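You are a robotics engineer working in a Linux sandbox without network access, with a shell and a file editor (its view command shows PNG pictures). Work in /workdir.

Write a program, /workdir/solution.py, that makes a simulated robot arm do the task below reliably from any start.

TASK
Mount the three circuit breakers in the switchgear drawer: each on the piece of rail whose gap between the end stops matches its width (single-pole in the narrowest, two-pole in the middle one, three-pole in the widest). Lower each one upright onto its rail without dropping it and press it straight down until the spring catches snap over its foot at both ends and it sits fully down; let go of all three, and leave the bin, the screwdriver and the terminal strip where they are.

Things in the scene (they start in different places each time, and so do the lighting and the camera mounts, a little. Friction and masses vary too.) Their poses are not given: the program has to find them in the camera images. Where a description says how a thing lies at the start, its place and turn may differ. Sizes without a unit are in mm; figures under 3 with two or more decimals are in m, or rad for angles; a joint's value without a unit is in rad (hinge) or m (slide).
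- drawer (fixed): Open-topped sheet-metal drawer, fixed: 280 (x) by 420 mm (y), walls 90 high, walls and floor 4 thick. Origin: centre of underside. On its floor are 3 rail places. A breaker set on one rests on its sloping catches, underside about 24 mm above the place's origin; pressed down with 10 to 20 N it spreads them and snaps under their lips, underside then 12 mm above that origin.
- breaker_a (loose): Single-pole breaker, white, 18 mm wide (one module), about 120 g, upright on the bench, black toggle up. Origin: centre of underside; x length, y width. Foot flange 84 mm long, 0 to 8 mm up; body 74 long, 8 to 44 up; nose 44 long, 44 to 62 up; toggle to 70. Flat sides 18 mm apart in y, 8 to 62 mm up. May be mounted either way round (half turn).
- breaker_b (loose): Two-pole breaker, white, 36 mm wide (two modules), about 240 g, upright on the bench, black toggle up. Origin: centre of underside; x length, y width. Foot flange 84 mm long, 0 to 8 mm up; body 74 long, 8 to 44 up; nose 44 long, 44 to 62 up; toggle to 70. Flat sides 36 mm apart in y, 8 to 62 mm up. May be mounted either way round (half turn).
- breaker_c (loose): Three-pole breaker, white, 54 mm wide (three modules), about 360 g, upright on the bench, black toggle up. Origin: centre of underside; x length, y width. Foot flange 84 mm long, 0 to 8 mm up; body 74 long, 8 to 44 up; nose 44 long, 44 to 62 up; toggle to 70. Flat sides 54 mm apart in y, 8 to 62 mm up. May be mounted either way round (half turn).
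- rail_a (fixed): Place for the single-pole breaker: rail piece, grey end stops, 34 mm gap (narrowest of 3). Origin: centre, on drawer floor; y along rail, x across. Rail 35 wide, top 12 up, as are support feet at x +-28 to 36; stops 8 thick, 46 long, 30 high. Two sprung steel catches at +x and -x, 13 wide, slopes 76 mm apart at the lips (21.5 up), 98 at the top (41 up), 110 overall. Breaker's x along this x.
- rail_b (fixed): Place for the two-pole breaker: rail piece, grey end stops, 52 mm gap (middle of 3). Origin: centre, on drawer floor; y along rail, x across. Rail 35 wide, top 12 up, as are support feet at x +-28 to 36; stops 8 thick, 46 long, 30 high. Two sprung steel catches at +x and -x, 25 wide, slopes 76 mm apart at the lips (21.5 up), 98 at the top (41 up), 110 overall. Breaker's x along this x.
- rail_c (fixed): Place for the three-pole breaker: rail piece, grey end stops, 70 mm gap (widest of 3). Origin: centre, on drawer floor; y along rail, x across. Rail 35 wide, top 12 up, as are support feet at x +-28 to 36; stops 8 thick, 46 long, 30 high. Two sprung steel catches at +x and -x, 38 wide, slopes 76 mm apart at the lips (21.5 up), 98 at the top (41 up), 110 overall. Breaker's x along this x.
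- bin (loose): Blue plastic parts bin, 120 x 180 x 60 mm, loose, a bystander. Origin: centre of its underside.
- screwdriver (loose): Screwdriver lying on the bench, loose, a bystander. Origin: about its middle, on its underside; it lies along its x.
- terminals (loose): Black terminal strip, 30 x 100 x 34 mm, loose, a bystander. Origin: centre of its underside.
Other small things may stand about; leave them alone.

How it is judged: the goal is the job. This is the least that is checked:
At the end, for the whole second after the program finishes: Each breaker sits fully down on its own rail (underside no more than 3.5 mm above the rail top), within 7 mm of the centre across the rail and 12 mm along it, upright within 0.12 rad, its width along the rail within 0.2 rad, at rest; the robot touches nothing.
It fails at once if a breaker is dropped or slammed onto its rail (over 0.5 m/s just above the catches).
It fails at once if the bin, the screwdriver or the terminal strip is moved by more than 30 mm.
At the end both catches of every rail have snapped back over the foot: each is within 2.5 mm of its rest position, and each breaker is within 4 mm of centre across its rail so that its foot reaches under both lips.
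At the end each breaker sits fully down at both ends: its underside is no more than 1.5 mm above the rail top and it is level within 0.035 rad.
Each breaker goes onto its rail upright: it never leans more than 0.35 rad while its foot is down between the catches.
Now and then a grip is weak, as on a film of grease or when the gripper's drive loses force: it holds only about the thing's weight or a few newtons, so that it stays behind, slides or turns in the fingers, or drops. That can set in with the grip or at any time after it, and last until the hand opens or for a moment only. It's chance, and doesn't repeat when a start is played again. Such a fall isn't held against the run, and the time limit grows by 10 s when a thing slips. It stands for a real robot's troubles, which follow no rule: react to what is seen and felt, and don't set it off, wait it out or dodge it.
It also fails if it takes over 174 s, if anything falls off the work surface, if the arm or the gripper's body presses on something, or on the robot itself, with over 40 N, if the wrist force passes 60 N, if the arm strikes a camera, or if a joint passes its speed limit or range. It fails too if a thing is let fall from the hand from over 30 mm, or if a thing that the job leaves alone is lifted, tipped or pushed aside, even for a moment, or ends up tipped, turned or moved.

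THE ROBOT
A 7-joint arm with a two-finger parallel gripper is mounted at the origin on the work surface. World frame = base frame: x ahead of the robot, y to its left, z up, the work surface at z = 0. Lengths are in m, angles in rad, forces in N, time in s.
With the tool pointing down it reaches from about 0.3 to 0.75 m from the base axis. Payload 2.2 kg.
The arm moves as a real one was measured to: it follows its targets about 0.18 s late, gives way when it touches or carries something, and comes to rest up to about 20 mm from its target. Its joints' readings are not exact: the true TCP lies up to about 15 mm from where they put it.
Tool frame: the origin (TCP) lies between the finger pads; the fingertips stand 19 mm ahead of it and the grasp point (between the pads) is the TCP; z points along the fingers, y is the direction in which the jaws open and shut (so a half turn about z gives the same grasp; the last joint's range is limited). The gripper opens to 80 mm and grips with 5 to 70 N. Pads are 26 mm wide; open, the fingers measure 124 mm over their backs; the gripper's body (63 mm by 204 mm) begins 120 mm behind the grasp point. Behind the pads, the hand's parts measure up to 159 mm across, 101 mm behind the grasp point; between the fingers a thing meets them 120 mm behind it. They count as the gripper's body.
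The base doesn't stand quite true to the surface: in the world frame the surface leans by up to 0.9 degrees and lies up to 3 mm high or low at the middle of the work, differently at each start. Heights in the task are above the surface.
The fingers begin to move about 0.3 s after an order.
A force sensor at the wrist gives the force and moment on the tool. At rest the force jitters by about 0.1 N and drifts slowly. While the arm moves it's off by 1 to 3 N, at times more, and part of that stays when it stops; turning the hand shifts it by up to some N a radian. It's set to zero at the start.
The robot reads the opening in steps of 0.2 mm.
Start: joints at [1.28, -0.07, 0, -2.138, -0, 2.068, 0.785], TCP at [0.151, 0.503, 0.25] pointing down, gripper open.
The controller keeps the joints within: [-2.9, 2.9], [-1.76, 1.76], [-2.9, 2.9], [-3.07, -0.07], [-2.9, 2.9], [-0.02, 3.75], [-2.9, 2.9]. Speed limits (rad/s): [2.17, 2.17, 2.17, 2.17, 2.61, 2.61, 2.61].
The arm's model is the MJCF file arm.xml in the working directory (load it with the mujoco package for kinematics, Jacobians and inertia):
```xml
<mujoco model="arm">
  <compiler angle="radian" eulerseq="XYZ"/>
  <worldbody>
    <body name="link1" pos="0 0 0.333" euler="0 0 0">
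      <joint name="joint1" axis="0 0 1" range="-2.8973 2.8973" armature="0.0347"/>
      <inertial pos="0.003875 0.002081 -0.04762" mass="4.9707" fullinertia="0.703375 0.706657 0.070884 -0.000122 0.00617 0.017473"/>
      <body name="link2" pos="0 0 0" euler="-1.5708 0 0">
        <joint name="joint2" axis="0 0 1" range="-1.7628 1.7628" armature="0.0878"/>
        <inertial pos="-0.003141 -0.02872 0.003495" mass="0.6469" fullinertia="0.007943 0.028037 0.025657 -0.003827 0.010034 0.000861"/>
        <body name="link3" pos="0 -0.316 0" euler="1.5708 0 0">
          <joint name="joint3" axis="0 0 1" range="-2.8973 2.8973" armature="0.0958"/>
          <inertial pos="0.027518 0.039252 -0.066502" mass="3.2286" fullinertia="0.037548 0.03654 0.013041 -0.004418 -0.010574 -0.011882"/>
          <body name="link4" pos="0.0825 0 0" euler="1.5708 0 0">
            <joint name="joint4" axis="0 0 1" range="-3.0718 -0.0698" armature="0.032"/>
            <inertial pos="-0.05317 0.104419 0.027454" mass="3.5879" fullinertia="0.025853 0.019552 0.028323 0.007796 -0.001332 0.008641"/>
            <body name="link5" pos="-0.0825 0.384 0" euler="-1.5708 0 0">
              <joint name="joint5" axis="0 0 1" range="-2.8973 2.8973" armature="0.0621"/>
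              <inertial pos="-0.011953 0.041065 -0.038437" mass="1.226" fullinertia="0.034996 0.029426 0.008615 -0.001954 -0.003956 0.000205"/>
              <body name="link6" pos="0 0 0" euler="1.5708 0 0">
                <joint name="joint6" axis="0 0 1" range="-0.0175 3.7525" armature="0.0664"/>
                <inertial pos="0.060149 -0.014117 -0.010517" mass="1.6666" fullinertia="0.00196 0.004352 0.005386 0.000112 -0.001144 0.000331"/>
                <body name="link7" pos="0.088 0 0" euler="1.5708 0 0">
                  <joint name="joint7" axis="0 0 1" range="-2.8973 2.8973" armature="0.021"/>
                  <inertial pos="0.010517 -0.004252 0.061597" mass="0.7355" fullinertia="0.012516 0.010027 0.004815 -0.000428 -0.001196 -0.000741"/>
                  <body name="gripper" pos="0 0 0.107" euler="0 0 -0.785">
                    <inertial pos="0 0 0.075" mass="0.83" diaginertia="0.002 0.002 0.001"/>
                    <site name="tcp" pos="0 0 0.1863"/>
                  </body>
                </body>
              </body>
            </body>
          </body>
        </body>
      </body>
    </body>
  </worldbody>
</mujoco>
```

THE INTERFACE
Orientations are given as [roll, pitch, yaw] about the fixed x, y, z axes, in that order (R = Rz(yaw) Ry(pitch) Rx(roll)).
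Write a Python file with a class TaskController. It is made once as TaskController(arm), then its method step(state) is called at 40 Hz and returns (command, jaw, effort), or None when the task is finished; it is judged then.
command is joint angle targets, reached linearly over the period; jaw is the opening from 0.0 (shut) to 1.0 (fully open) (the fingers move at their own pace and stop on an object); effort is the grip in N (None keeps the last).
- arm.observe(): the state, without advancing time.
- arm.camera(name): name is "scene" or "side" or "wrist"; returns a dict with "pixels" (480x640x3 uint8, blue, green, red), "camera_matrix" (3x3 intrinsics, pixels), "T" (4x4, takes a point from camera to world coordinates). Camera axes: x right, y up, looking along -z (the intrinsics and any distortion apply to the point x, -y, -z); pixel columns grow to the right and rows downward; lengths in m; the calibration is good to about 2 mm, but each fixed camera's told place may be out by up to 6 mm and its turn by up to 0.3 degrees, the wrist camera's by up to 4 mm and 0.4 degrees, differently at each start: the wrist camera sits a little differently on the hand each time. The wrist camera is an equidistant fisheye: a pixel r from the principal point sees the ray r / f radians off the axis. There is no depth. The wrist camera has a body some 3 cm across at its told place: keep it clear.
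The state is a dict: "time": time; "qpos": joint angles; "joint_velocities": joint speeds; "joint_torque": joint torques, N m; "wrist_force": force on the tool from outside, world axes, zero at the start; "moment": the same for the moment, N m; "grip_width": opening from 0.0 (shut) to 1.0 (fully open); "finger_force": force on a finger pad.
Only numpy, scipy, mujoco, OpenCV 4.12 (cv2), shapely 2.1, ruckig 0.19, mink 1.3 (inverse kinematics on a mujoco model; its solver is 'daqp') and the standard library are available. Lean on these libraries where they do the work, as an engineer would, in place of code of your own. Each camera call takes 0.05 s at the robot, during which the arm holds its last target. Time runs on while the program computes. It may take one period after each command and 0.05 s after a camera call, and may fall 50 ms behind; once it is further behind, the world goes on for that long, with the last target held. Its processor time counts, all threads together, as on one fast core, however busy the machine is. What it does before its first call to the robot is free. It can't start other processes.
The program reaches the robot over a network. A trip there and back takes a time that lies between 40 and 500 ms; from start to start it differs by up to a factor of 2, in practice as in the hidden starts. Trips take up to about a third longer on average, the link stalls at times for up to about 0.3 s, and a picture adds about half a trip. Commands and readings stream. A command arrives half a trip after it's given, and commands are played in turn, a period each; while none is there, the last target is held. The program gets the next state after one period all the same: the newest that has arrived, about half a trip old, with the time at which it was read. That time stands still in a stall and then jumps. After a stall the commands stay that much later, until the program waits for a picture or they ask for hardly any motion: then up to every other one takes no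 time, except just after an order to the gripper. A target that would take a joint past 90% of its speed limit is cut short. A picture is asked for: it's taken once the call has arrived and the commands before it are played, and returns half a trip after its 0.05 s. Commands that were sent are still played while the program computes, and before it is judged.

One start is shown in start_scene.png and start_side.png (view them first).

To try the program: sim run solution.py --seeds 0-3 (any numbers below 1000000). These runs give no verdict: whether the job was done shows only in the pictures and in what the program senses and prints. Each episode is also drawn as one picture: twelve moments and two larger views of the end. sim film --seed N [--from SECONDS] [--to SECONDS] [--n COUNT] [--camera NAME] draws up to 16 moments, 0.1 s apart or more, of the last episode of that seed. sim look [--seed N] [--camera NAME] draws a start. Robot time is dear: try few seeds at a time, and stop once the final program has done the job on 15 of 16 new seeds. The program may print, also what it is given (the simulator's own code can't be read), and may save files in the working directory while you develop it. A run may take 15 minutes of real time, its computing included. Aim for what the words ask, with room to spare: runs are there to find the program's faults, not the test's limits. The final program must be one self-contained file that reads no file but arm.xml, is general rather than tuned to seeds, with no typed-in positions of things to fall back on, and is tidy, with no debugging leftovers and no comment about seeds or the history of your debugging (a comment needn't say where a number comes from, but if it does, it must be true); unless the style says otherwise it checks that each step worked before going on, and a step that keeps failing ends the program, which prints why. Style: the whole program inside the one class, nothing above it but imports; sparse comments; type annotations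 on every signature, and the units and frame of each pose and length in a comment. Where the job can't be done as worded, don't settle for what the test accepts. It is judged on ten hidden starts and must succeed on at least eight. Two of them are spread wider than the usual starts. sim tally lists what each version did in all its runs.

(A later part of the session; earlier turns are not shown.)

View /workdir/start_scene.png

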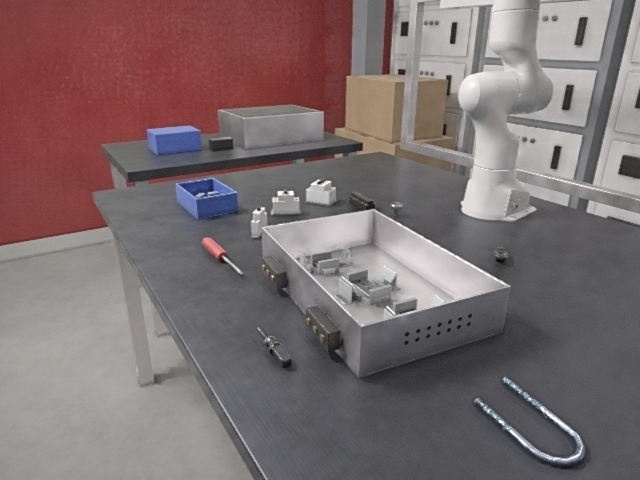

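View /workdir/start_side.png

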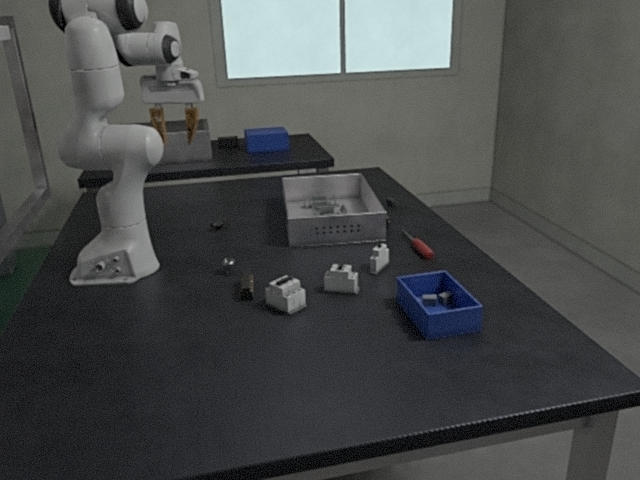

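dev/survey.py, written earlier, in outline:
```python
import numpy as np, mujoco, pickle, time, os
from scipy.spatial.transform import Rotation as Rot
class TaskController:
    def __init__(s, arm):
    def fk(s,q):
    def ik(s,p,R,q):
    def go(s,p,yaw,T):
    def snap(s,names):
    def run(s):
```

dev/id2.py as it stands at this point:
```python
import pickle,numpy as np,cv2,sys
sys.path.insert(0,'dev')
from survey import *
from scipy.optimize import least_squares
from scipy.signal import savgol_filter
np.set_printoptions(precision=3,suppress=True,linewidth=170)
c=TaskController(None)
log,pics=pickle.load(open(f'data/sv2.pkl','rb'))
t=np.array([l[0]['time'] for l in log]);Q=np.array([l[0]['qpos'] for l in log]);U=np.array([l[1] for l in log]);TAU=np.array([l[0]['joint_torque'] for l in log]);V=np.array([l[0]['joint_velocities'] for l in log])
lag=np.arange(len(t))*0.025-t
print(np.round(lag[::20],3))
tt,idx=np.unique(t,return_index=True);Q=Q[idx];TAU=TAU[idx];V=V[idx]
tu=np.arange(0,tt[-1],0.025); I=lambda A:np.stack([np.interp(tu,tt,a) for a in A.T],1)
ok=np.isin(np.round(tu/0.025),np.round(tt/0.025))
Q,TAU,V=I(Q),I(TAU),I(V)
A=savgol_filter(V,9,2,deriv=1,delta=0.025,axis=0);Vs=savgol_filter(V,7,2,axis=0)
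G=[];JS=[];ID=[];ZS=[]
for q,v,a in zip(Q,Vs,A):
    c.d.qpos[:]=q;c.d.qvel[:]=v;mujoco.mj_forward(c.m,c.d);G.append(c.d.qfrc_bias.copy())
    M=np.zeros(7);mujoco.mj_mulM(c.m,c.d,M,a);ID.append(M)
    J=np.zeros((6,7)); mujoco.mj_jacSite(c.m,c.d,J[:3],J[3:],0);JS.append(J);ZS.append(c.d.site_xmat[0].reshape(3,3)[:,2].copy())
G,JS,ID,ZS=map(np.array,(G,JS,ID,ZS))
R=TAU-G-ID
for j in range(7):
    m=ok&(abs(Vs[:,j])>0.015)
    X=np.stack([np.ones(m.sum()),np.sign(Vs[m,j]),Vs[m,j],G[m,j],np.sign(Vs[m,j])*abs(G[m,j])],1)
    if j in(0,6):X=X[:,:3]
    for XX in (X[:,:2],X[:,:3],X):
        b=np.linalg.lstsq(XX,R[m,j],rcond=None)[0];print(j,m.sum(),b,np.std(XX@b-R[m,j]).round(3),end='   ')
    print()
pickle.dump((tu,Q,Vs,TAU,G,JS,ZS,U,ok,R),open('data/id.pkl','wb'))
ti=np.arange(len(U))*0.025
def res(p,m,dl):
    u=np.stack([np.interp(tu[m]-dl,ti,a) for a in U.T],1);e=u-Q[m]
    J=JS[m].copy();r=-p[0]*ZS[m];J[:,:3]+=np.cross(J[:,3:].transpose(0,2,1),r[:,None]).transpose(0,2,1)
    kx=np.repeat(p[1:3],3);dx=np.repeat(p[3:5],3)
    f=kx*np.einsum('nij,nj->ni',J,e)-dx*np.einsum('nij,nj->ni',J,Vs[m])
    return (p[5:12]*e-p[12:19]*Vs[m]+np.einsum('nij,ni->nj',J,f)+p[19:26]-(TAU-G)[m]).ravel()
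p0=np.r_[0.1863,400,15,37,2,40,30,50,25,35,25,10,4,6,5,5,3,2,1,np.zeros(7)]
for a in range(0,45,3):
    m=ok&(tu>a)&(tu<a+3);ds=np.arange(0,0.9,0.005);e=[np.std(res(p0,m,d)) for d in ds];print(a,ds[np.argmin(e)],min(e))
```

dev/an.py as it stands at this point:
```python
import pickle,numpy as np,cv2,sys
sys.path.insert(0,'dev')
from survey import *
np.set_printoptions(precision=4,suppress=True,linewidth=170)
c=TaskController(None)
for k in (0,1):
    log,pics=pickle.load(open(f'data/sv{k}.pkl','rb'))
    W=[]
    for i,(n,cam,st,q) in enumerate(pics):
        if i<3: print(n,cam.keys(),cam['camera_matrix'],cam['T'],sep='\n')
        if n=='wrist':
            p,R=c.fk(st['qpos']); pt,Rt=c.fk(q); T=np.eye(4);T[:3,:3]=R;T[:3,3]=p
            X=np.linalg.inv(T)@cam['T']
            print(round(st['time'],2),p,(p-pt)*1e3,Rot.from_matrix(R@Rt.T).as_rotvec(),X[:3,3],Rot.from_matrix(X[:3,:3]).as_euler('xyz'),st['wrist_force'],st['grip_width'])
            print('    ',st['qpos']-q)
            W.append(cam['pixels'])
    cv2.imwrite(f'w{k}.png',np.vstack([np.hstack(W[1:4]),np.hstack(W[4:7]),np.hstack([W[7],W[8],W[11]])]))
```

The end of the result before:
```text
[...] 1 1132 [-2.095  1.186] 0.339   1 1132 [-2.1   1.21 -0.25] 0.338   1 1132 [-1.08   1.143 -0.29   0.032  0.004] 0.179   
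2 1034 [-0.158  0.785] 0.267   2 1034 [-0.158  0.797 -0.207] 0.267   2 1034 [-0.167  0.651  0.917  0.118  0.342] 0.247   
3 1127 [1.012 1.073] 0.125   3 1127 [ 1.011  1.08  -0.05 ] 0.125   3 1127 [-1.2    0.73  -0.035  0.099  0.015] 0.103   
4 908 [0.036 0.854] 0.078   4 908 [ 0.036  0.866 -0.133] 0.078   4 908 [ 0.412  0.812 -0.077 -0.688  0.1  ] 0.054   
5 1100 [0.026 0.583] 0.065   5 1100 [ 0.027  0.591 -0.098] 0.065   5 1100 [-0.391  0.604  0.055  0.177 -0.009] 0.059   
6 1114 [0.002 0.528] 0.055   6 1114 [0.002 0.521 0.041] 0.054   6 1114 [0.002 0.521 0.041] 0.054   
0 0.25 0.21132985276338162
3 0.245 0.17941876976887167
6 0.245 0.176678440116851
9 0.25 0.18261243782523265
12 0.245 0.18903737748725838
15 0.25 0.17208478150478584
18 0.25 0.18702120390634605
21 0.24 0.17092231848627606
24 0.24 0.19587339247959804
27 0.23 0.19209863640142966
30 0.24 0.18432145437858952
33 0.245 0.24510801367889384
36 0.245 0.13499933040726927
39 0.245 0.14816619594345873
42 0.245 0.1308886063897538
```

```bash
cd /workdir; cat >> dev/id2.py <<'EOF'
m=ok&(tu>0.5)
r=least_squares(lambda p:res(p[:-1],m,p[-1]),np.r_[p0,0.245]);print(r.x,np.std(r.fun.reshape(-1,7),axis=0))
# friction and bias from command only
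p=r.x[:-1].copy();p[19:26]=0
W=res(p,m,r.x[-1]).reshape(-1,7)+(TAU-G)[m]-ID[m]
for j in range(7):
  print('joint',j+1)
  for a,b in((0.5,3),(3,17),(17,20),(20,32),(32,35),(35,45)):
    s=(tu[m]>a)&(tu[m]<b);v=Vs[m,j]
    f=lambda k:(f'{W[k,j].mean():6.2f}+-{W[k,j].std():.2f}' if k.sum()>5 else '      -     ')
    print('  ',a,b,f(s&(v>0.015)),f(s&(v<-0.015)),'q %.2f G %.1f'%(Q[m][s,j].mean(),G[m][s,j].mean()))
EOF
python dev/id2.py | tail -52
```

```text
42 0.245 0.1308886063897538
[  0.181 432.021  15.406  36.733   1.677  41.851  28.041  45.535  25.508  36.044  25.927   9.693   4.526   5.095   4.213   5.705   3.329   2.292   1.078  -0.096  -0.281
  -0.027  -0.235   0.002  -0.063   0.008   0.256] [0.239 0.1   0.21  0.108 0.057 0.058 0.058]
joint 1
   0.5 3       -       -1.43+-0.11 q 0.69 G -0.0
   3 17   0.21+-0.06  -1.41+-0.04 q 0.39 G 0.0
   17 20       -       -1.61+-0.19 q 0.02 G -0.2
   20 32   0.03+-0.08  -1.63+-0.07 q -0.29 G 0.0
   32 35       -       -1.57+-0.10 q -0.38 G 0.1
   35 45   0.29+-0.04  -1.35+-0.04 q -0.47 G 0.0
joint 2
   0.5 3  -0.89+-0.12       -      q -0.02 G -29.2
   3 17  -0.56+-0.09  -3.14+-0.09 q 0.01 G -29.8
   17 20  -0.76+-0.08  -3.08+-0.07 q 0.23 G -37.1
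   20 32  -0.88+-0.10  -3.39+-0.09 q 0.44 G -43.7
   32 35       -       -2.83+-0.30 q 0.06 G -31.2
   35 45   0.03+-0.10  -2.58+-0.08 q -0.29 G -19.2
joint 3
   0.5 3       -            -      q -0.01 G -0.0
   3 17   0.71+-0.08  -0.87+-0.07 q -0.00 G 0.0
   17 20   0.60+-0.09       -      q -0.02 G -0.0
   20 32   0.64+-0.10  -0.96+-0.08 q -0.00 G 0.4
   32 35       -            -      q -0.02 G 0.1
   35 45   0.61+-0.10  -0.82+-0.09 q 0.00 G -0.3
joint 4
   0.5 3       -            -      q -2.14 G 22.3
   3 17   2.33+-0.06   0.13+-0.07 q -2.14 G 22.1
   17 20   2.09+-0.17       -      q -1.84 G 22.6
   20 32   2.38+-0.07   0.23+-0.06 q -1.55 G 22.9
   32 35   2.34+-0.03   0.12+-0.14 q -2.05 G 22.2
   35 45   2.35+-0.07   0.19+-0.06 q -2.52 G 21.6
joint 5
   0.5 3       -            -      q -0.00 G 0.5
   3 17   0.94+-0.02  -0.78+-0.02 q 0.00 G 0.5
   17 20       -            -      q -0.02 G 0.6
   20 32   0.79+-0.02  -0.94+-0.02 q 0.00 G 0.7
   32 35       -            -      q 0.02 G 0.6
   35 45   0.93+-0.03  -0.76+-0.02 q 0.00 G 0.5
joint 6
   0.5 3   0.60+-0.04       -      q 2.10 G 2.3
   3 17   0.71+-0.05  -0.52+-0.07 q 2.15 G 2.4
   17 20   0.70+-0.01  -0.51+-0.02 q 2.06 G 2.4
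   20 32   0.67+-0.05  -0.52+-0.05 q 1.98 G 2.4
   32 35   0.55+-0.08       -      q 2.10 G 2.4
   35 45   0.72+-0.06  -0.48+-0.04 q 2.23 G 2.4
joint 7
   0.5 3   0.63+-0.08       -      q 1.01 G 0.0
   3 17   0.50+-0.03  -0.54+-0.03 q 1.17 G 0.0
   17 20       -       -0.50+-0.02 q 0.37 G 0.0
   20 32   0.51+-0.02  -0.54+-0.02 q -0.30 G -0.0
   32 35   0.57+-0.05  -0.54+-0.01 q 0.45 G -0.0
   35 45   0.48+-0.02  -0.53+-0.02 q 1.12 G -0.0
```

```bash
cd /workdir; cat > dev/vis.py <<'EOF'
from itertools import permutations
from types import SimpleNamespace

import cv2
import numpy as np
from scipy.spatial.transform import Rotation


class Vision:
    WIDTHS = (0.018, 0.036, 0.054)
    CATCH_WIDTHS = (0.013, 0.025, 0.038)

    def __init__(self):
        self.breaker_models = [self.breaker_model(k) for k in range(3)]
        self.rail_models = [self.rail_model(k) for k in range(3)]
        self.drawer_model = self.rim_model()

    # ---- Geometry. A pose is a 4x4 matrix that takes a thing's own frame to the world, in m.

    @staticmethod
    def pose(position: np.ndarray | tuple = (0, 0, 0), rpy: np.ndarray | tuple = (0, 0, 0)) -> np.ndarray:
        matrix = np.eye(4)
        matrix[:3, :3] = Rotation.from_euler("xyz", rpy).as_matrix()
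        matrix[:3, 3] = position
        return matrix

    @staticmethod
    def apply(pose: np.ndarray, points: np.ndarray) -> np.ndarray:
        return points @ pose[:3, :3].T + pose[:3, 3]

    @staticmethod
    def difference(pose: np.ndarray, reference: np.ndarray) -> np.ndarray:
        """Shift (m) and rotation vector (rad) of a pose, in the reference's frame."""
        relative = np.linalg.inv(reference) @ pose
        return np.r_[relative[:3, 3], Rotation.from_matrix(relative[:3, :3]).as_rotvec()]

    @staticmethod
    def displaced(pose: np.ndarray, step: np.ndarray) -> np.ndarray:
        """The inverse of difference: step is in m and rad, in the pose's own frame."""
        relative = np.eye(4)
        relative[:3, :3] = Rotation.from_rotvec(step[3:]).as_matrix()
        relative[:3, 3] = step[:3]
        return pose @ relative

    # ---- Edge models. Outlines and boxes are given in mm in the thing's frame; the models hold m.

    @staticmethod
    def outline(corners: list, bright: float = 0.0) -> list:
        """Edges of a flat polygon; bright is +1 if its inside is the brighter side, -1 if the darker."""
        corners = np.array(corners, float)
        following = np.roll(corners, -1, axis=0)
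        normal = np.cross(corners, following).sum(axis=0)
        inward = np.cross(normal, following - corners)
        inward /= np.linalg.norm(inward, axis=1, keepdims=True)
        return list(zip(corners, following, bright * inward))

    def rectangle(self, x0: float, x1: float, y0: float, y1: float, z: float, bright: float = 0.0) -> list:
        return self.outline([(x0, y0, z), (x1, y0, z), (x1, y1, z), (x0, y1, z)], bright)

    def prism(self, profile: list, y0: float, y1: float) -> list:
        """Edges of an (x, z) profile drawn out along y."""
        ends = [edge for y in (y0, y1) for edge in self.outline([(x, y, z) for x, z in profile])]
        return ends + [(np.array([x, y0, z]), np.array([x, y1, z]), np.zeros(3)) for x, z in profile]

    @staticmethod
    def edge_model(edges: list, boxes: list, spacing: float) -> SimpleNamespace:
        """Points along the edges, with the boxes (low corner, high corner) that can hide them."""
        rows = []
        for start, end, bright in edges:
            length = np.linalg.norm(end - start)
            count = max(1, round(length / spacing))
            for share in (np.arange(count) + 0.5) / count:
                rows.append(np.r_[(start + share * (end - start)) / 1000, (end - start) / length, bright])
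        rows = np.array(rows)
        return SimpleNamespace(points=rows[:, :3], tangents=rows[:, 3:6], bright=rows[:, 6:],
                               boxes=np.array(boxes, float).reshape(-1, 2, 3) / 1000)

    def breaker_model(self, kind: int) -> SimpleNamespace:
        half = 500 * self.WIDTHS[kind]
        right = [(42, 0), (42, 8), (37, 8), (37, 44), (22, 44), (22, 62)]
        edges = self.prism(right + [(-x, z) for x, z in reversed(right)], -half, half)
        edges += self.rectangle(-4, 4, 3 - half, half - 3, 70, -1)
        for y in np.arange(9 - half, half, 18):
            edges += self.rectangle(-10, 10, y - 6, y + 6, 62, -1)
            for x in (-29.5, 29.5):
                turns = np.arange(8) * np.pi / 4
                edges += self.outline([(x + 4.5 * np.cos(a), y + 4.5 * np.sin(a), 44) for a in turns], -1)
        boxes = [[(-x, -y, z0), (x, y, z1)] for x, y, z0, z1 in
                 ((42, half, 0, 8), (37, half, 0, 44), (22, half, 0, 62), (4, half - 3, 0, 70))]
        return self.edge_model(edges, boxes, 3.0)

    def rail_model(self, kind: int) -> SimpleNamespace:
        gap, catch = 500 * self.WIDTHS[kind] + 8, 500 * self.CATCH_WIDTHS[kind]
        edges = self.rectangle(-17.5, 17.5, -gap - 4, gap + 4, 12)
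        boxes = [[(-17.5, -gap, 0), (17.5, gap, 12)]]
        slots = (2, 4, 5)[kind]
        for y in 18 * (np.arange(slots) - (slots - 1) / 2):
            edges += self.rectangle(-2.6, 2.6, y - 5.5, y + 5.5, 12, -1)
        for side in (-1, 1):
            y0, y1 = sorted((side * gap, side * (gap + 8)))
            edges += self.prism([(-23, 0), (23, 0), (23, 30), (-23, 30)], y0, y1)
            boxes.append([(-23, y0, 0), (23, y1, 30)])
            edges += self.rectangle(side * 28, side * 36, -catch, catch, 12)
            edges += self.outline([(side * 38, -catch, 21.5), (side * 49, -catch, 41),
                                   (side * 49, catch, 41), (side * 38, catch, 21.5)])
        return self.edge_model(edges, boxes, 2.5)

    def rim_model(self) -> SimpleNamespace:
        edges = self.rectangle(-140, 140, -210, 210, 90, 1) + self.rectangle(-136, 136, -206, 206, 90, -1)
        return self.edge_model(edges, [], 10.0)

    # ---- Pictures

    @staticmethod
    def project(view: SimpleNamespace, points: np.ndarray) -> np.ndarray:
        """World points (m) to fisheye pixels (column, row)."""
        rays = (points - view.camera[:3, 3]) @ view.camera[:3, :3] * (1, -1, -1)
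        radius = np.hypot(rays[..., 0], rays[..., 1]) + 1e-9
        scale = view.intrinsics[0, 0] * np.arctan2(radius, rays[..., 2]) / radius
        return rays[..., :2] * scale[..., None] + view.intrinsics[:2, 2]

    @staticmethod
    def sample(image: np.ndarray, pixels: np.ndarray) -> np.ndarray:
        return cv2.remap(image, np.atleast_3d(pixels.T).T.astype(np.float32) if False else pixels.astype(np.float32), None, cv2.INTER_LINEAR)

    def make_view(self, picture: dict, tool: np.ndarray, opening: float) -> SimpleNamespace:
        """Grey picture, its gradient and the part of it clear of the hand; opening is in m."""
        grey = cv2.cvtColor(picture["pixels"], cv2.COLOR_BGR2GRAY).astype(np.float32)
        smooth = cv2.GaussianBlur(grey, (0, 0), 0.7)
        gradient = np.dstack([cv2.Scharr(smooth, -1, 1, 0), cv2.Scharr(smooth, -1, 0, 1)]) / 32
        view = SimpleNamespace(grey=smooth, gradient=gradient, tool=tool, camera=np.array(picture["T"]),
                               intrinsics=np.array(picture["camera_matrix"]))
        clear = np.zeros(grey.shape, np.uint8)
        clear[3:425, 3:-3] = 1
        for side in (-1, 1):
            finger = [(x, side * (opening / 2 + y), z) for z, reach, back in
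                      ((0.023, 0.011, 0.004), (-0.04, 0.016, 0.019), (-0.101, 0.020, 0.034))
                      for x in (-reach, reach) for y in (-0.002, back)]
            pixels = self.project(view, self.apply(tool, np.array(finger)))
            cv2.fillConvexPoly(clear, cv2.convexHull(pixels.astype(np.int32)), 0)
        view.clear = clear
        return view

    @staticmethod
    def unhidden(points: np.ndarray, eyes: np.ndarray, boxes: np.ndarray) -> np.ndarray:
        """Which points can be seen from the eye past the boxes; all in one frame, in m."""
        rays = (eyes - points + 1e-9)[:, None]
        low = (boxes[:, 0] + 2e-4 - points[:, None]) / rays
        high = (boxes[:, 1] - 2e-4 - points[:, None]) / rays
        enter, leave = np.minimum(low, high).max(axis=2), np.maximum(low, high).min(axis=2)
        return ~((leave > enter) & (leave > 0)).any(axis=1)

    def edge_maps(self, view: SimpleNamespace, grid: np.ndarray, height: float) -> np.ndarray:
        """Edge strength (0 to 16) for 16 directions on a world (x, y) grid at a height, in m."""
        pixels = self.project(view, np.dstack([grid, np.full(grid.shape[:2], height)]))
        pitch = np.linalg.norm(np.diff(pixels[len(grid) // 2], axis=0), axis=1).max()
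        flat = self.sample(cv2.GaussianBlur(view.grey, (0, 0), 0.3 * pitch), pixels)
        clear = cv2.erode(self.sample(view.clear, pixels), None)
        size, angle = cv2.cartToPolar(cv2.Scharr(flat, -1, 0, 1) / 32, cv2.Scharr(flat, -1, 1, 0) / 32)
        strength = (16 * size ** 2 / (size ** 2 + 36)).astype(np.uint8) * clear
        sector = angle * np.float32(8 / np.pi)
        maps = [np.where(abs((sector - k + 8) % 16 - 8) < 0.9, strength, 0) for k in range(16)]
        return np.array([np.where(clear, cv2.dilate(m, None), 4) for m in maps], np.uint8)

    def search(self, view: SimpleNamespace, options: list, centre: np.ndarray, span: tuple,
               cell: float, keep: int) -> list:
        """Slide each (model, pose) option over centre +- span (world x, y in m), matching the edges that
        lie level and show from above. Returns, for each option, its best (score, pose) matches."""
        templates = []
        for model, pose in options:
            above = model.points + pose[2, :3] + 0.02 * pose[0, :3] * 0
            tangents = model.tangents @ pose[:3, :3].T
            points = self.apply(pose, model.points)
            outward = np.c_[points[:, :2] - pose[:2, 3], np.zeros(len(points))] @ pose[:3, :3]
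            chosen = (abs(tangents[:, 2]) < 0.1) & self.unhidden(
                model.points - 0.02 * outward + 1e-3 * pose[2, :3], above, model.boxes)
            points, tangents = points[chosen], tangents[chosen]
            bright = model.bright[chosen] @ pose[:3, :3].T
            signed = np.linalg.norm(bright[:, :2], axis=1) > 0.5
            angle = np.where(signed, np.arctan2(bright[:, 1], bright[:, 0]), np.arctan2(tangents[:, 0], -tangents[:, 1]))
            templates.append((np.round(points[:, :2] / cell).astype(int), np.round(points[:, 2], 3),
                              np.round(angle * 8 / np.pi).astype(int) % 16, signed))
        margin = max(abs(t[0]).max() for t in templates)
        nx, ny = (int(s / cell) for s in span)
        axes = [centre[i] + cell * np.arange(-n - margin, n + margin + 1) for i, n in enumerate((nx, ny))]
        grid = np.dstack(np.meshgrid(*axes, indexing="ij"))
        maps, found = {}, []
        for (model, pose), template in zip(options, templates):
            total = np.zeros((2 * nx + 1, 2 * ny + 1), np.uint16)
            for (i, j), height, sector, signed in zip(*template):
                if height not in maps:
                    one_way = self.edge_maps(view, grid, height)
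                    maps[height] = (np.maximum(one_way, np.roll(one_way, 8, axis=0)), one_way)
                total += maps[height][int(signed)][sector, margin + i:margin + i + 2 * nx + 1, margin + j:margin + j + 2 * ny + 1]
            scores = cv2.GaussianBlur(total.astype(np.float32), (3, 3), 0) / (16 * len(template[1]))
            for _ in range(keep):
                _, score, _, (j, i) = cv2.minMaxLoc(scores)
                placed = pose.copy()
                placed[:2, 3] += grid[margin + i, margin + j]
                found.append((score, placed))
                cv2.circle(scores, (j, i), int(0.04 / cell), 0, -1)
        return sorted(found, key=lambda match: -match[0])

    def match_edges(self, view: SimpleNamespace, model: SimpleNamespace, pose: np.ndarray,
                    reach: float) -> SimpleNamespace:
        """For each model point in sight, the offset (pixels) of the picture's edge along the normal."""
        eye = self.apply(np.linalg.inv(pose), view.camera[:3, 3])
        pixels = self.project(view, self.apply(pose, model.points))
        seen = self.unhidden(model.points, eye, model.boxes) & (self.sample(view.clear, pixels[None])[0] > 0)
        points, pixels = model.points[seen], pixels[seen]
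        if len(points) < 20:
            return None
        moved = lambda shift: (self.project(view, self.apply(pose, points + 1e-4 * shift)) - pixels) / 1e-4
        axes = np.stack([moved(axis) for axis in np.eye(3)], axis=2)
        along = np.einsum("nij,nj->ni", axes, model.tangents[seen])
        along /= np.linalg.norm(along, axis=1, keepdims=True) + 1e-9
        normals = along[:, ::-1] * (1, -1)
        slopes = np.einsum("ni,nij->nj", normals, axes)
        sign = np.sign(np.einsum("nj,nj->n", slopes, model.bright[seen]))[:, None]
        offsets = np.arange(-reach - 0.5, reach + 0.75, 0.5)
        line = pixels[:, None] + offsets[:, None] * normals[:, None]
        gradient = sum(self.sample(view.gradient, line + k * along[:, None]) for k in (-1, 0, 1)) / 3
        across = np.einsum("nki,ni->nk", gradient, normals)
        across = np.where(sign == 0, abs(across), across * sign)
        skew = abs(np.einsum("nki,ni->nk", gradient, along))
        left, middle, right = across[:, :-2], across[:, 1:-1], across[:, 2:]
        peak = (middle >= left) & (middle > right) & (middle > 1.5 * skew[:, 1:-1])
        strength = peak * middle ** 2 / (middle ** 2 + 12)
        best = np.arange(len(points)), np.argmax(strength * np.exp(-(offsets[1:-1] / reach) ** 2), axis=1)
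        between = 0.25 * (left - right)[best] / np.minimum((left - 2 * middle + right)[best], -1e-6)
        return SimpleNamespace(offsets=offsets[1:-1][best[1]] + np.clip(between, -0.25, 0.25), weights=strength[best],
                               jacobian=np.c_[slopes, np.cross(points, slopes)], pixels=pixels, normals=normals)

    def fit(self, view: SimpleNamespace, model: SimpleNamespace, guess: np.ndarray, spread: tuple,
            reaches: tuple = (5, 4, 3, 2, 2)) -> tuple[float, np.ndarray]:
        """Refine a pose. spread is the guess's uncertainty along and about its axes (m, rad); reaches
        are in pixels. Returns the share of the model's edges that are found, and the pose."""
        pose, prior = guess, 1 / np.square(spread)
        for reach in reaches:
            edges = self.match_edges(view, model, pose, reach)
            if edges is None:
                return 0.0, guess
            drift, step = self.difference(pose, guess), np.zeros(6)
            for scale in (0.8 * reach, 0.5 * reach, 0.3 * reach, 0.3 * reach):
                misses = edges.offsets - edges.jacobian @ step
                weighted = edges.jacobian.T * edges.weights / (1 + (misses / scale) ** 2) ** 2
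                step = np.linalg.solve(weighted @ edges.jacobian + np.diag(prior), weighted @ edges.offsets - prior * drift)
            pose = self.displaced(pose, step)
        return float(np.mean(edges.weights * np.exp(-misses ** 2))), pose
EOF
cat > dev/tv.py <<'EOF'
import sys,time,pickle; sys.path.insert(0,'dev')
from vis import *
import survey
cv2.setNumThreads(1)
np.set_printoptions(precision=4,suppress=True,linewidth=170)
c=survey.TaskController(None);v=Vision()
def mk(p):
    P,R=c.fk(p[2]['qpos']);T=np.eye(4);T[:3,:3]=R;T[:3,3]=P
    w=v.make_view(p[1],T,p[2]['grip_width']*0.08);w.px=p[1]['pixels'];return w
def draw(w,items,s=3):
    im=w.px.copy();im[w.clear==0]//=2
    im=cv2.resize(im,None,fx=s,fy=s,interpolation=cv2.INTER_CUBIC)
    for m,T in items:
        e=v.match_edges(w,m,T,2)
        if e is None: continue
        for p,o,g in zip(e.pixels,e.offsets,e.weights):
            cv2.circle(im,tuple(np.round((p+.5)*s-.5).astype(int)),1,(0,255,0) if g>.3 and abs(o)<1 else (0,0,255),-1)
    return im
def show(T): return np.r_[T[:3,3]*1000,np.degrees(Rotation.from_matrix(T[:3,:3]).as_euler('xyz'))].round(1)
if __name__=='__main__':
  for k in (0,1):
    log,pics=pickle.load(open(f'data/sv{k}.pkl','rb'));W=[mk(p) for p in pics if p[0]=='wrist']
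    t=time.time();f=v.search(W[1],[(v.drawer_model,v.pose(rpy=(0,0,a))) for a in np.radians(np.arange(-90,90,2))],(0.5,0.1),(0.25,0.35),0.004,1)
    print(time.time()-t,[(round(s,2),show(T)) for s,T in f[:2]])
    D=f[0][1]
    for w in W[1:6]:
        s,T=v.fit(w,v.drawer_model,D,(.02,.02,.02,.03,.03,.05),(10,8,5,3,2,2));print('drawer',round(s,2),show(T))
        if w is W[1]:D=T
    yaw=np.arctan2(D[1,0],D[0,0]);rails=[]
    for r in range(3):
        t=time.time();f=v.search(W[1],[(v.rail_models[r],v.pose((0,0,D[2,3]+.004),(0,0,yaw+a))) for a in (-.1,0,.1)],D[:2,3],(0.1,0.19),0.0015,3)
        print(r,round(time.time()-t,2),[(round(s,2),show(T)[[0,1,5]]) for s,T in f[:5]])
        G=f[0][1].copy();G[:3,:3]=D[:3,:3];rails.append(G)
    ims=[]
    for w in W[1:5]:
        it=[]
        for r in range(3):
            t=time.time();s,T=v.fit(w,v.rail_models[r],rails[r],(.01,.01,.01,.005,.005,.1));print('  rail',r,round(s,2),show(T),show(np.linalg.inv(D)@T),round(time.time()-t,3));it.append((v.rail_models[r],T))
        ims.append(draw(w,it+[(v.drawer_model,D)],4))
    cv2.imwrite(f'r{k}.png',ims[2-k][200:1400,:2000])
    br=[]
    for r in range(3):
        t=time.time();f=v.search(W[5],[(v.breaker_models[r],v.pose(rpy=(0,0,a))) for a in np.radians(np.arange(0,180,7.5))],(0.55,-0.25),(0.25,0.3),0.002,3)
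        print(r,round(time.time()-t,2),[(round(s,2),show(T)[[0,1,5]]) for s,T in f[:5]]);br.append(f[0][1])
    ims=[]
    for w in W[5:9]:
        it=[]
        for r in range(3):
            s,T=v.fit(w,v.breaker_models[r],br[r],(.01,.01,.01,.01,.01,.1),(8,6,4,3,2,2));print('  br',r,round(s,2),show(T));it.append((v.breaker_models[r],T))
        ims.append(draw(w,it,3))
    cv2.imwrite(f'b{k}.png',ims[1])
EOF
python dev/tv.py
```

```text
0.28095197677612305 [(0.64, array([544., 276.,   0.,   0.,   0.,   8.])), (0.61, array([544., 276.,   0.,   0.,   0.,   6.]))]
drawer 0.71 [543.9 272.8   3.7  -0.6  -0.4   7.4]
drawer 0.68 [542.3 275.9   4.7  -0.4   0.2   7.6]
drawer 0.68 [542.4 277.6   5.1  -0.3  -0.1   7.6]
drawer 0.59 [539.2 275.6   2.2  -1.   -0.4   7.7]
drawer 0.65 [542.2 261.1  10.2  -0.3   0.2   7.1]
0 0.14 [(0.61, array([546.9, 146.8,   7.4])), (0.6, array([546.9, 277.3,   7.4])), (0.58, array([546.9, 148.3,   1.7])), (0.58, array([515.4, 398.8,   7.4])), (0.57, array([515.4, 398.8,   1.7]))]
1 0.14 [(0.7, array([548.4, 260.8,   7.4])), (0.68, array([548.4, 260.8,   1.7])), (0.66, array([515.4, 397.3,   7.4])), (0.63, array([548.4, 260.8,  13.2])), (0.61, array([515.4, 397.3,  13.2]))]
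2 0.15 [(0.71, array([548.4, 268.3,   7.4])), (0.66, array([546.9, 268.3,   1.7])), (0.62, array([548.4, 268.3,  13.2])), (0.57, array([516.9, 389.8,   7.4])), (0.54, array([518.4, 389.8,  13.2]))]
  rail 0 0.49 [547.2 146.9   9.4  -0.6  -0.4   6.5] [ -13.  -125.4    4.4    0.     0.    -0.9] 0.011
  rail 1 0.43 [549.2 261.4   2.4  -0.6  -0.4   7.7] [  3.7 -12.   -1.5   0.    0.    0.3] 0.011
  rail 2 0.6 [548.2 269.8   4.7  -0.6  -0.4   7.3] [ 3.9 -3.6  0.9  0.1  0.1 -0.1] 0.012
  rail 0 0.51 [546.2 149.3  10.1  -0.6  -0.4   7.2] [ -13.7 -122.8    5.1   -0.     0.    -0.3] 0.011
  rail 1 0.44 [547.9 262.8   7.8  -0.6  -0.4   7.8] [  2.7 -10.5   3.9   0.1   0.    0.3] 0.011
  rail 2 0.63 [546.7 272.2   6.4  -0.6  -0.3   7.4] [ 2.7 -1.1  2.6  0.   0.1 -0. ] 0.012
  rail 0 0.25 [547.3 147.3   7.2  -0.6  -0.5   7.2] [ -12.9 -125.     2.2    0.    -0.    -0.2] 0.011
  rail 1 0.3 [548.9 260.9   9.3  -0.6  -0.4   6.6] [  3.5 -12.5   5.4  -0.    0.   -0.9] 0.011
  rail 2 0.38 [548.2 266.5   9.   -0.6  -0.4   7.5] [ 3.5 -6.9  5.1 -0.   0.   0. ] 0.012
  rail 0 0.57 [543.7 152.1   4.7  -0.6  -0.4   6.6] [ -15.9 -119.7   -0.2   -0.     0.    -0.8] 0.01
  rail 1 0.5 [545.4 264.    5.5  -0.6  -0.4   7.1] [ 0.3 -9.   1.6  0.   0.  -0.4] 0.01
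  rail 2 0.62 [544.2 272.8   5.4  -0.7  -0.4   7.3] [ 0.3 -0.1  1.7 -0.   0.  -0.1] 0.01
0 0.34 [(0.8, array([ 544. , -322. ,   67.5])), (0.73, array([ 544., -324.,   60.])), (0.67, array([ 544., -322.,   75.])), (0.61, array([664., -86.,  90.])), (0.61, array([ 530. , -150. ,  157.5]))]
1 0.28 [(0.71, array([ 532. , -142. ,  157.5])), (0.66, array([ 532., -142.,  165.])), (0.65, array([ 532., -142.,  150.])), (0.58, array([674., -86.,  90.])), (0.56, array([674. , -90. ,  82.5]))]
2 0.27 [(0.63, array([682., -86.,  90.])), (0.61, array([684. , -90. ,  82.5])), (0.57, array([682. , -88. ,  97.5])), (0.55, array([ 530. , -150. ,  157.5])), (0.53, array([ 530., -150.,  165.]))]
  br 0 0.61 [ 543.9 -319.2   11.8   -0.6    0.3   65.3]
  br 1 0.53 [ 531.6 -141.8    3.6   -0.    -0.6  159. ]
  br 2 0.56 [682.2 -89.3   2.2  -0.3  -0.2  89.5]
  br 0 0.65 [ 544.7 -317.5    8.7   -0.2    0.6   65.3]
  br 1 0.52 [ 532.4 -138.8    3.2   -0.3   -0.3  159.4]
  br 2 0.51 [683.1 -85.5   1.4  -0.7  -0.   89.7]
  br 0 0.5 [ 543.8 -323.8    7.    -0.1    0.1   65.4]
  br 1 0.59 [ 530.7 -144.8    4.7    0.5   -0.4  159.2]
  br 2 0.32 [687.3 -83.5  -6.3  -0.2  -0.2  89.8]
  br 0 0.43 [ 548.1 -322.4   -7.6   -2.3   -0.1   65.3]
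  br 1 0.58 [ 537.4 -140.6    6.5    0.2   -0.   159.8]
  br 2 0.52 [686.9 -86.1   3.1   0.    0.   89.6]
0.21607685089111328 [(0.58, array([456., 156.,   0.,   0.,   0.,  -8.])), (0.55, array([452., 156.,   0.,   0.,   0.,  -6.]))]
drawer 0.64 [455.9 153.4   4.8  -0.2  -0.9  -7.6]
drawer 0.7 [455.2 155.5   4.5   0.4  -1.4  -7.3]
drawer 0.63 [454.7 158.1   7.1   0.7  -1.2  -7. ]
drawer 0.75 [452.6 157.8   6.   -0.2  -0.9  -7.2]
drawer 0.54 [451.6 151.3  -1.3  -0.1  -0.8  -7.7]
0 0.13 [(0.58, array([440.9, 157.9, -13.3])), (0.58, array([440.9, 157.9,  -7.6])), (0.56, array([467.9, 271.9,  -7.6])), (0.55, array([467.9, 279.4, -13.3])), (0.54, array([467.9, 277.9,  -1.8]))]
1 0.13 [(0.67, array([467.9, 280.9,  -7.6])), (0.63, array([467.9, 280.9, -13.3])), (0.63, array([469.4, 279.4,  -1.8])), (0.53, array([446.9,  39.4,  -7.6])), (0.51, array([446.9,  39.4,  -1.8]))]
2 0.12 [(0.54, array([467.9, 271.9,  -7.6])), (0.53, array([446.9,  31.9,  -7.6])), (0.52, array([446.9,  31.9,  -1.8])), (0.52, array([469.4, 271.9,  -1.8])), (0.5, array([466.4, 271.9, -13.3]))]
  rail 0 0.53 [437.9 158.5  -0.6  -0.1  -0.9 -11.9] [-18.6   2.7  -5.1   0.    0.   -4.3] 0.008
  rail 1 0.53 [466.8 282.    4.   -0.2  -1.  -11.2] [ -6.1 129.   -0.2   0.   -0.   -3.6] 0.009
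  rail 2 0.34 [465.3 272.9   4.7  -0.2  -1.  -10.9] [ -6.4 119.7   0.4   0.   -0.   -3.3] 0.009
  rail 0 0.54 [437.2 161.    2.5  -0.1  -0.9 -11.8] [-19.6   5.1  -2.    0.    0.   -4.2] 0.007
  rail 1 0.54 [465.2 285.    4.8  -0.1  -1.  -10.9] [ -8.1 131.7   0.7   0.   -0.1  -3.3] 0.009
  rail 2 0.29 [468.8 266.6  19.6  -0.2  -0.9  -9.6] [ -1.8 113.8  15.2   0.    0.1  -2.1] 0.009
  rail 0 0.21 [438.7 158.1   9.4  -0.4  -0.9  -2.1] [-17.6   2.4   4.8  -0.   -0.    5.5] 0.008
  rail 1 0.25 [463.3 283.5  -0.9  -0.2  -1.   -5.7] [ -9.9 130.   -5.1   0.   -0.    1.9] 0.007
  rail 2 0.21 [466.3 274.2  -4.7  -0.2  -0.9  -9.4] [ -5.7 121.2  -9.   -0.    0.1  -1.9] 0.009
  rail 0 0.4 [440.7 154.7  11.2  -0.3  -0.9  -3.5] [-15.1  -0.7   6.6   0.    0.    4. ] 0.009
  rail 1 0.41 [465.6 281.    9.1  -0.1  -0.9 -10.1] [ -7.1 127.8   4.9   0.    0.   -2.5] 0.011
  rail 2 0.29 [467.4 266.9  14.1  -0.3  -0.9  -3.2] [ -3.4 114.    9.7  -0.    0.    4.3] 0.012
0 0.28 [(0.69, array([ 576., -268.,   30.])), (0.68, array([ 576. , -270. ,   37.5])), (0.63, array([ 554. , -156. ,  142.5])), (0.63, array([ 516. , -458. ,   22.5])), (0.61, array([ 554., -156.,  135.]))]
1 0.28 [(0.73, array([ 560. , -148. ,  142.5])), (0.73, array([ 558., -148.,  135.])), (0.73, array([ 590. , -290. ,   37.5])), (0.72, array([ 580., -276.,   30.])), (0.65, array([ 588. , -286. ,   22.5]))]
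2 0.29 [(0.78, array([ 586. , -284. ,   37.5])), (0.75, array([ 584., -282.,   30.])), (0.65, array([ 586., -284.,   45.])), (0.63, array([ 584. , -282. ,   22.5])), (0.54, array([ 564. , -142. ,  142.5]))]
  br 0 0.54 [ 575.2 -267.7    5.    -1.7   -0.    34.3]
  br 1 0.57 [ 560.8 -149.2    3.4   -0.2    0.2  140.1]
  br 2 0.59 [ 584.9 -282.9    5.4   -0.3    0.3   34.4]
  br 0 0.55 [ 575.6 -264.8    6.2    0.     0.3   34.6]
  br 1 0.54 [ 561.5 -145.5    1.5   -0.6    0.5  140.3]
  br 2 0.62 [ 585.8 -279.7    5.6   -0.8    0.3   34.5]
  br 0 0.44 [ 579.5 -268.8    2.2   -1.2   -0.1   36.2]
  br 1 0.64 [ 564.2 -149.2    2.9   -0.4    0.8  140.3]
  br 2 0.57 [ 590.7 -284.3    1.7   -1.6   -0.4   34.8]
  br 0 0.34 [ 575.2 -263.2  -12.1    0.    -0.3   35.1]
  br 1 0.45 [ 563.  -141.9    0.1    0.1   -0.   140.8]
  br 2 0.27 [ 585.4 -279.4   -9.1   -0.    -0.4   34.8]
```

View /workdir/r0.png

View /workdir/b1.png

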